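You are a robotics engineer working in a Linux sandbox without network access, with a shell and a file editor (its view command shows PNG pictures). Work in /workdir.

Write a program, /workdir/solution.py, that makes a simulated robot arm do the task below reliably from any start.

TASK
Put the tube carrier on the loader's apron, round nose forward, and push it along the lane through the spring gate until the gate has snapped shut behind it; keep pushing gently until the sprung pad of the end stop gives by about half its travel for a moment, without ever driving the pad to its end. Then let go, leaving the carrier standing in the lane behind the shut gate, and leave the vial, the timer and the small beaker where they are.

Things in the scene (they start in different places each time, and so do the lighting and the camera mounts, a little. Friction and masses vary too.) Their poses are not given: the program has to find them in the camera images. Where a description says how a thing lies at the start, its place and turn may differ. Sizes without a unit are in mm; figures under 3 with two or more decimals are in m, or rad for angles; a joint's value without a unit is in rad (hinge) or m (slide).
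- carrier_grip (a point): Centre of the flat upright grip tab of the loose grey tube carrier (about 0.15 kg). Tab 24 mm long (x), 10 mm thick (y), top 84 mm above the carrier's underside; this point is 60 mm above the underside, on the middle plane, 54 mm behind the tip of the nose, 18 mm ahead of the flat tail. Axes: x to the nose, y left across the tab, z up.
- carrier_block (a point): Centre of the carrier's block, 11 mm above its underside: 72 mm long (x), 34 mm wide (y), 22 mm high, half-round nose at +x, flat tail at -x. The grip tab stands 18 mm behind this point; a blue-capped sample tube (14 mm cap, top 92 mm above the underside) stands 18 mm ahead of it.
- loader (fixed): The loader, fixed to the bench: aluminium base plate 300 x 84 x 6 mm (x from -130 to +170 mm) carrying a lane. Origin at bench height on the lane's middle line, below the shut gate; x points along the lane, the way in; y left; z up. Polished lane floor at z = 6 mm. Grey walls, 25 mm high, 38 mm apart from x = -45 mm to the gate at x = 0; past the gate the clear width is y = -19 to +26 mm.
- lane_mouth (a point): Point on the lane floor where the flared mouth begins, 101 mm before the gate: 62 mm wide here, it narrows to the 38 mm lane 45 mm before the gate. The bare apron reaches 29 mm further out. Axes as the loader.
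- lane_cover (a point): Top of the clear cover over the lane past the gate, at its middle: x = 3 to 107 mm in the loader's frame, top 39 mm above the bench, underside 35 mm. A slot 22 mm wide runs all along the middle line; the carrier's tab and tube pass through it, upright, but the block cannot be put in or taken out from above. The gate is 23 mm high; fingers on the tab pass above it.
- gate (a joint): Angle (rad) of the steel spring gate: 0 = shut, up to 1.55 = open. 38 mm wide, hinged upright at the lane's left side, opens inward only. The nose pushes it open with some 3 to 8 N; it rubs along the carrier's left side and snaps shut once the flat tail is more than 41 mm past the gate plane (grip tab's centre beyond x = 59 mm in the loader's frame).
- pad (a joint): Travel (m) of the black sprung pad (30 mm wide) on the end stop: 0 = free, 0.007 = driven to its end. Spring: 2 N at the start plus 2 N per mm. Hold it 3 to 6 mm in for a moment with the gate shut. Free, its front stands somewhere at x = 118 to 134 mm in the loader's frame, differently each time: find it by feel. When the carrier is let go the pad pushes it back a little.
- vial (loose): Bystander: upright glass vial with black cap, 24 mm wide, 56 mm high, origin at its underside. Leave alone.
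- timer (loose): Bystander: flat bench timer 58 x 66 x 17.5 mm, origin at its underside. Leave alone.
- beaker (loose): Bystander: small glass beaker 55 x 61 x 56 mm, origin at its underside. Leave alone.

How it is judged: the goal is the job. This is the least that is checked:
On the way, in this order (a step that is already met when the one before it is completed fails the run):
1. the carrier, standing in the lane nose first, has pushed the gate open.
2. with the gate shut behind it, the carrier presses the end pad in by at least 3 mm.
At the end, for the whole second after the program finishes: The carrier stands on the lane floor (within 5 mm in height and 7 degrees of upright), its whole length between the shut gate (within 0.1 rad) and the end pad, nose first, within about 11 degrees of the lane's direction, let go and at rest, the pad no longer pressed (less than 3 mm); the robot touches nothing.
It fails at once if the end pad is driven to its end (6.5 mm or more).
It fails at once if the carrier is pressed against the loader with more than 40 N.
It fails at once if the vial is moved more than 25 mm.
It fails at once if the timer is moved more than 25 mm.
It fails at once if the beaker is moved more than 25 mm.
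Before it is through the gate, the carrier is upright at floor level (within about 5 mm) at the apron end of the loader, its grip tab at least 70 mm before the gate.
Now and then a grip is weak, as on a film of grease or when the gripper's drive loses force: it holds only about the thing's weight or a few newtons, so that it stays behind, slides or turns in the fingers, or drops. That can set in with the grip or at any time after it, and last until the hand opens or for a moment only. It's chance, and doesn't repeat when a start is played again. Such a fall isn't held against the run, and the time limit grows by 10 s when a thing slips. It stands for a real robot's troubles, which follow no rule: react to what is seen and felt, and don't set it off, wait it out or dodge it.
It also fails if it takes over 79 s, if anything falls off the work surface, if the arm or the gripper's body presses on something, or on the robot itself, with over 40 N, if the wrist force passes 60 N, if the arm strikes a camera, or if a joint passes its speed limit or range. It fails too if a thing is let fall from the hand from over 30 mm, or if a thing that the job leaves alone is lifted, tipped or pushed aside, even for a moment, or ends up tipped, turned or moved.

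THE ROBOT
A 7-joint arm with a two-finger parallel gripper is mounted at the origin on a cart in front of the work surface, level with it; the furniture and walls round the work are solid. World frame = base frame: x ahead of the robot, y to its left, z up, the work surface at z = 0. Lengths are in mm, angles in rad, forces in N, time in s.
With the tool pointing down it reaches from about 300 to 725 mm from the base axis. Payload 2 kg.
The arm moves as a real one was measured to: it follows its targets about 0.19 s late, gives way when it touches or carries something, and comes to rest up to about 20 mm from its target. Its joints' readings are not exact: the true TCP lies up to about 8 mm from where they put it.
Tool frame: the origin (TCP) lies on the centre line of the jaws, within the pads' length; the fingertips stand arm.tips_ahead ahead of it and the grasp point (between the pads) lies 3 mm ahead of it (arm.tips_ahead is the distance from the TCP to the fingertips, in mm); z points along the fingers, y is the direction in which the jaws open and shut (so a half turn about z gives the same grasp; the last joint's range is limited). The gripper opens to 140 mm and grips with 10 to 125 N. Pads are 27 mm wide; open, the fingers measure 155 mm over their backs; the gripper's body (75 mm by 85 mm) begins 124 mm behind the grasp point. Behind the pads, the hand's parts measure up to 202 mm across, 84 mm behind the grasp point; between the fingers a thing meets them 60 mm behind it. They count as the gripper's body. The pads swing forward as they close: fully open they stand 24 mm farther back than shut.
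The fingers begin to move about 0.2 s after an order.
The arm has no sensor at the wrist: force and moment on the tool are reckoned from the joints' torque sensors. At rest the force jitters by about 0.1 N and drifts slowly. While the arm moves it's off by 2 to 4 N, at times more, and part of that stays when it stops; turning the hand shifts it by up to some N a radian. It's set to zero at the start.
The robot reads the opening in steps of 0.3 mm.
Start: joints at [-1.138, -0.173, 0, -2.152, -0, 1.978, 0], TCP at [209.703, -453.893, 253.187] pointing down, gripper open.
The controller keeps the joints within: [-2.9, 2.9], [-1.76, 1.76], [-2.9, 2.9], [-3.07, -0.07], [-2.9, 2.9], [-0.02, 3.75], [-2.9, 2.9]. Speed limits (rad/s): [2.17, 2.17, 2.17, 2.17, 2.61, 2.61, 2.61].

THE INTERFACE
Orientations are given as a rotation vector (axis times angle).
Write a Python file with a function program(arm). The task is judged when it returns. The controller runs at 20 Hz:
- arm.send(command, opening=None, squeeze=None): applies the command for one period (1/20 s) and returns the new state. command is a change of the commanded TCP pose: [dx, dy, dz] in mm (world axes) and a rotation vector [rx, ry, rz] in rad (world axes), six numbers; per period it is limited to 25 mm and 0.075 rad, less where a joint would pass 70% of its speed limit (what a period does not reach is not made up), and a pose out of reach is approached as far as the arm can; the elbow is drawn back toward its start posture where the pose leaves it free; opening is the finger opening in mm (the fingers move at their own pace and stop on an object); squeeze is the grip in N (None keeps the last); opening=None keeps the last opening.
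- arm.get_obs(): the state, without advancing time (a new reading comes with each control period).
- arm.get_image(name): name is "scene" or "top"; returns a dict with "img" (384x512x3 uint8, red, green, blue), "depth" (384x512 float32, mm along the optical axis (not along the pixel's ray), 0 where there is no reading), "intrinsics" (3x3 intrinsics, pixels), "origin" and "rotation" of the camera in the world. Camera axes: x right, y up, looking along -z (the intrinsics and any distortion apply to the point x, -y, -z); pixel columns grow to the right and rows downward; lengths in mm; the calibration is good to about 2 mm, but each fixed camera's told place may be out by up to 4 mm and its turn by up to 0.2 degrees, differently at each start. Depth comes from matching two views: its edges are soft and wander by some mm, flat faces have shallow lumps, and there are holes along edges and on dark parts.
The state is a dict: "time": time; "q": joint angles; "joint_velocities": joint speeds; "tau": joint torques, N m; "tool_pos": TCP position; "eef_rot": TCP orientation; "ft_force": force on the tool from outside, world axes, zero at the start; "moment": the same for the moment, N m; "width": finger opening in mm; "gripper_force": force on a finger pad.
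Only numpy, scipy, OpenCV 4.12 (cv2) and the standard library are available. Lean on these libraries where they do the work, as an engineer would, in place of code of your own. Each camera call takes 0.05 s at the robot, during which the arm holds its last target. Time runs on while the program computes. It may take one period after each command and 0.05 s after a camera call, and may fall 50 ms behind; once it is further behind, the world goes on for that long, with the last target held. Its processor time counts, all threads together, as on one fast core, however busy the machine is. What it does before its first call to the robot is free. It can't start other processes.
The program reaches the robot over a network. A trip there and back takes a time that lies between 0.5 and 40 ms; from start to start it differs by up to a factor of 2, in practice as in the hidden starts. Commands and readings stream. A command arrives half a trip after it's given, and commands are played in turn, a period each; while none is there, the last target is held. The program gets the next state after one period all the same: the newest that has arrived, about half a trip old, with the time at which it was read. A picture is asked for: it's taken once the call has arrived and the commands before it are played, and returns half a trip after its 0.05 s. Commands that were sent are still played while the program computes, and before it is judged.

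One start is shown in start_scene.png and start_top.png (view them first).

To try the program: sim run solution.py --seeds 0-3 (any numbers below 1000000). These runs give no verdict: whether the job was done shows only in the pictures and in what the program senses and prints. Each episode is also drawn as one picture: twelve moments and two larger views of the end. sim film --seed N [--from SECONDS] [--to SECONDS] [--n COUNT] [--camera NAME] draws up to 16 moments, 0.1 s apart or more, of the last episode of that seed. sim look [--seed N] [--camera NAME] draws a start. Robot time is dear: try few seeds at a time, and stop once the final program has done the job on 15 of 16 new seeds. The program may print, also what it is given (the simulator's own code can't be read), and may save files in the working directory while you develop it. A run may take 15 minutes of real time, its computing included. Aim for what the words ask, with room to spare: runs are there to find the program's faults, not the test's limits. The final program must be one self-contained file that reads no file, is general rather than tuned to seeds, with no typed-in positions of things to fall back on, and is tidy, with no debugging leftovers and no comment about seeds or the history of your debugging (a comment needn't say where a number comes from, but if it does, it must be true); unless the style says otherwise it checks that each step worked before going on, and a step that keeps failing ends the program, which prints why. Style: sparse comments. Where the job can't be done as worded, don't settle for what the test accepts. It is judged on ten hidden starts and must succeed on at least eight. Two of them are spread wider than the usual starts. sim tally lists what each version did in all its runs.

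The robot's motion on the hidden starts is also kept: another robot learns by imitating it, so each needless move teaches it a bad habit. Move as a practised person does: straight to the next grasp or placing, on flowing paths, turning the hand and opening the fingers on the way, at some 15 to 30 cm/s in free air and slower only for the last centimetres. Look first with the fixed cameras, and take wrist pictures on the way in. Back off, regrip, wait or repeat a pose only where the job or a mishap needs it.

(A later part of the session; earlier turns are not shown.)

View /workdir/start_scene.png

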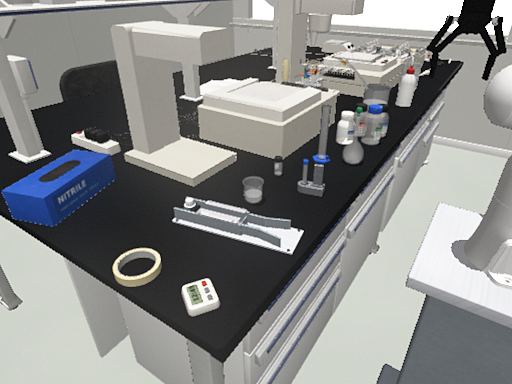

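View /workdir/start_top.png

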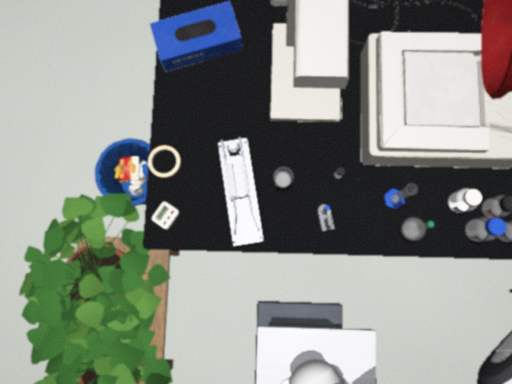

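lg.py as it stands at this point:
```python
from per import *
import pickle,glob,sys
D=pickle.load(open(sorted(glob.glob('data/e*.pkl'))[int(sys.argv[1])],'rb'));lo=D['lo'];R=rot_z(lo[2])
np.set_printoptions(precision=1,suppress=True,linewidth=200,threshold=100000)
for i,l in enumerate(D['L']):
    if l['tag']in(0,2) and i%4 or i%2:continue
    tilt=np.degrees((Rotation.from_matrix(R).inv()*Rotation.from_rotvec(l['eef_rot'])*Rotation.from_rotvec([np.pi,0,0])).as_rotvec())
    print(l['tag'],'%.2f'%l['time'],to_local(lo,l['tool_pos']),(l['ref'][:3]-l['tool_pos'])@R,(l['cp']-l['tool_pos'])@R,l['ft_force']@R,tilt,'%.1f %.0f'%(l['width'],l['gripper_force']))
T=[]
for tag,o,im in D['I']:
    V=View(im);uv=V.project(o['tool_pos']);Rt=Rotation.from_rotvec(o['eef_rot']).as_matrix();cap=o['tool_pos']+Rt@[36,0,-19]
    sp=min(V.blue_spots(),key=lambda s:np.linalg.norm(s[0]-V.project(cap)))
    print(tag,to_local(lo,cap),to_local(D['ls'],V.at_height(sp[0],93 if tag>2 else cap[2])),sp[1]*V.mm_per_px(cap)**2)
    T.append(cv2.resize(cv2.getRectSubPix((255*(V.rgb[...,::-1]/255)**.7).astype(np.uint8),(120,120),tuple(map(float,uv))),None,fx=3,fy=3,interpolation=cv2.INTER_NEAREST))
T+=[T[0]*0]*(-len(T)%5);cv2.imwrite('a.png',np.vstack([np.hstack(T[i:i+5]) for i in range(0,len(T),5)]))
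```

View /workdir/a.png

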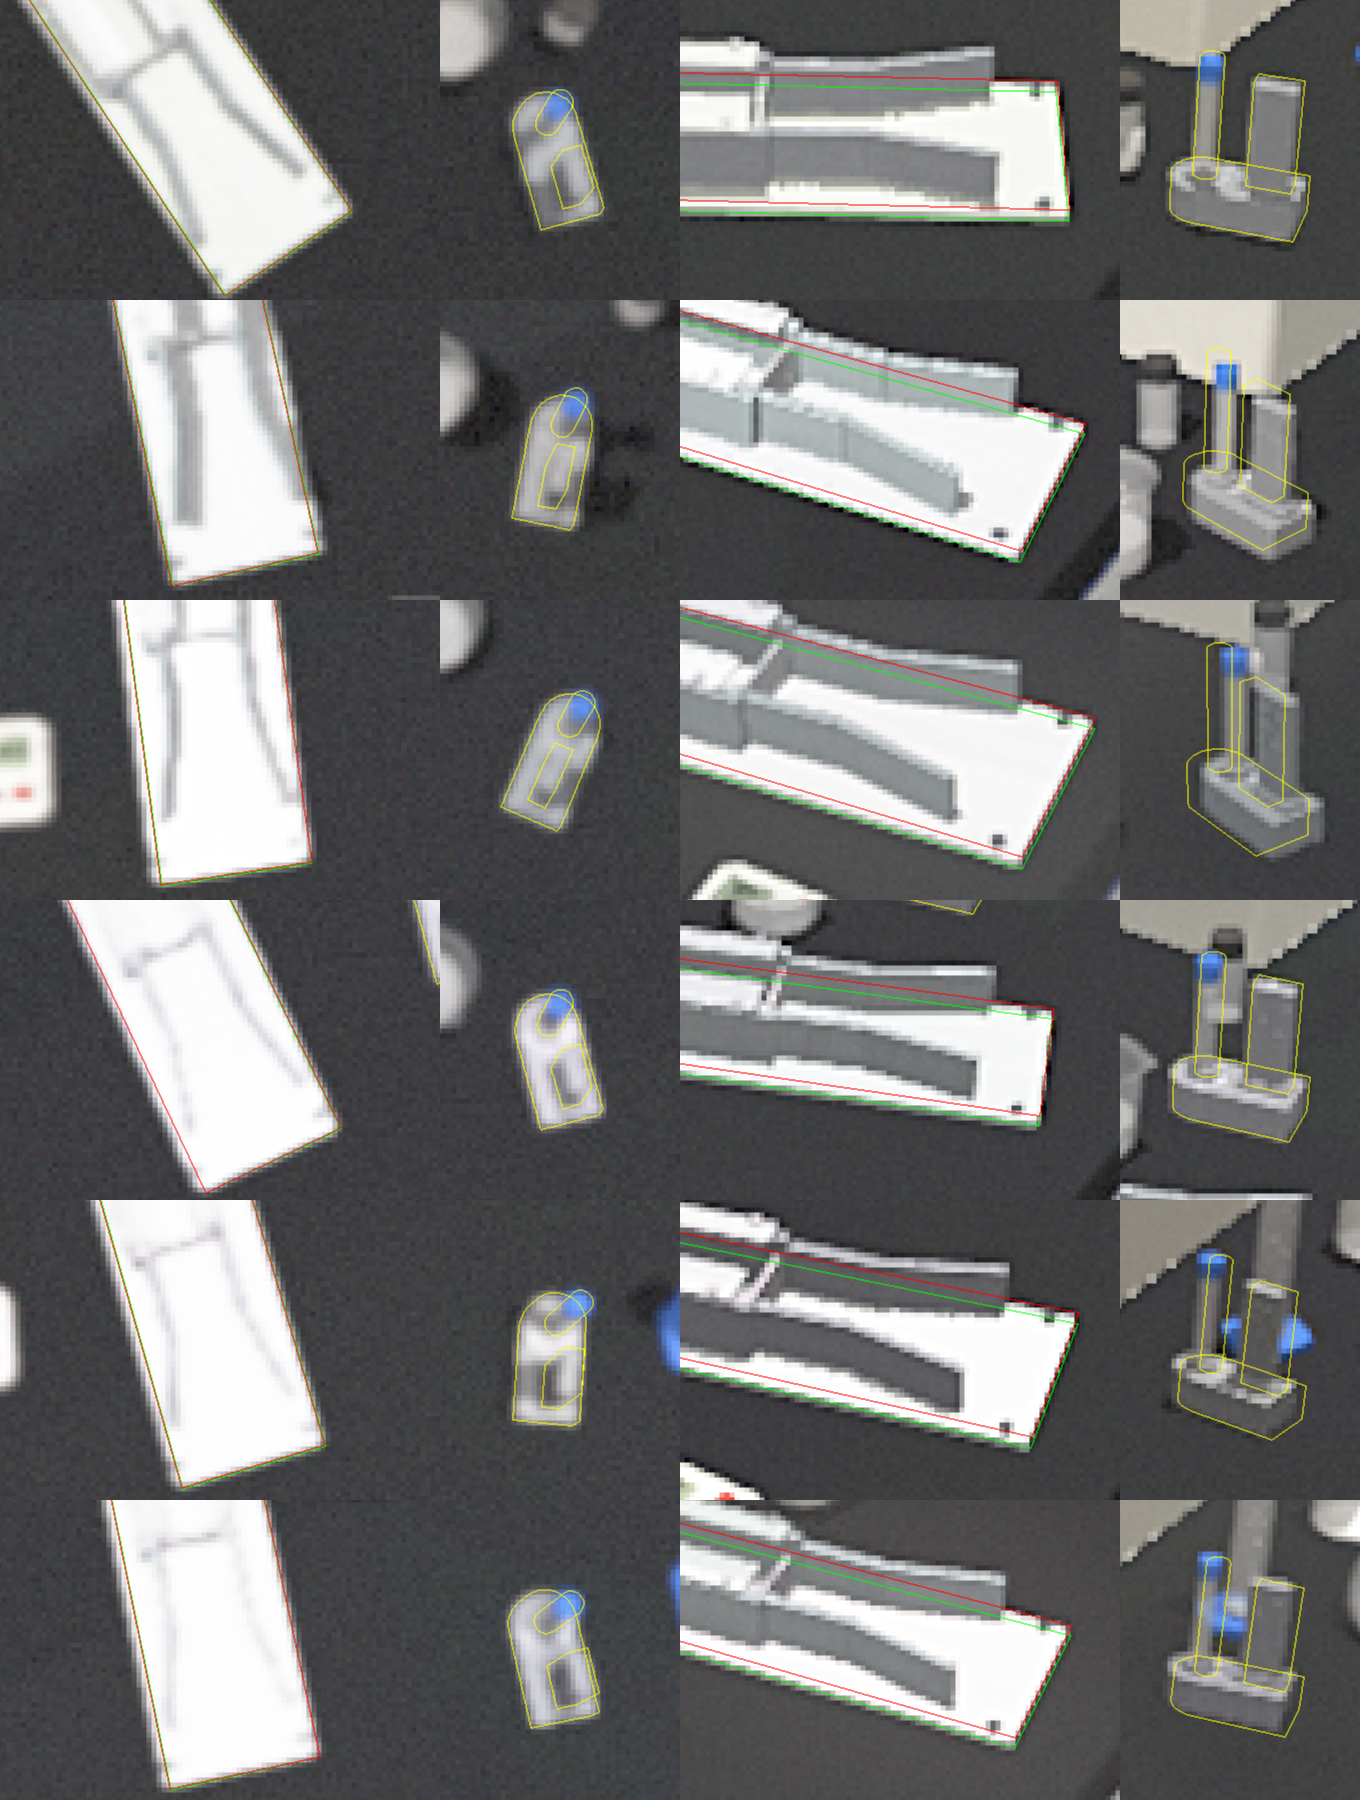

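```bash
cd /workdir; sed -i 's/min(V.blue_spots(),/min(V.blue_spots()+[(np.zeros(2),0)],/' lg.py; python3 lg.py -1 | tail -17
```

View /workdir/a.png

View /workdir/pics/film_8_0.png

```text
7 23.79 [104.4   7.4 157.8] [-12.9  -7.4   3.2] [-2.5 -0.3  4.6] [-8.7 -2.1 -0.5] [ 0.2 -1.9 -0.9] 34.9 0
7 23.89 [104.    7.2 160.6] [-12.5  -7.2   0.4] [-2.1 -0.1  1.8] [-8.6 -2.4 -2. ] [ 0.2 -1.9 -0.9] 34.9 0
7 23.99 [103.5   7.  160.3] [-12.   -7.    0.7] [-1.6  0.1  2.1] [-8.7 -1.8 -3. ] [ 0.2 -1.8 -0.9] 34.9 0
1 [  -7.  -264.2   85.6] [-112.  -335.    85.6] 666.6455822442027
1 [  -6.6 -266.    85.2] [  -8.1 -259.8   85.2] 104.17646238694209
2 [-93.2  -1.1 104. ] [-93.   -4.3 104. ] 198.72340375202896
2 [-93.2  -1.1 104. ] [645.8 508.6 104. ] 0.0
3 [-81.9   0.1  91.8] [-82.1  -1.7  93. ] 197.86293051638899
4 [-56.5   1.1  91.8] [-56.9  -0.4  93. ] 200.46398712172163
4 [-24.5   1.2  92.6] [-24.6  -0.6  93. ] 198.12611168293344
4 [-7.7  1.5 91.7] [-8.4  1.7 93. ] 180.43341425995385
4 [22.2 -1.9 91.8] [22.3 -0.7 93. ] 161.1649751174569
4 [60.8 -2.1 92.5] [60.7 -0.  93. ] 141.55387113269185
5 [123.4   4.5  93.1] [120.1  10.4  93. ] 119.3060022762754
6 [122.7   4.4  92.8] [120.   10.3  93. ] 118.33920719001966
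7 [138.8   6.4 180.5] [105.7   4.9  93. ] 131.42368572991097
7 [138.8   6.4 180.5] [653.4 514.   93. ] 0.0
```

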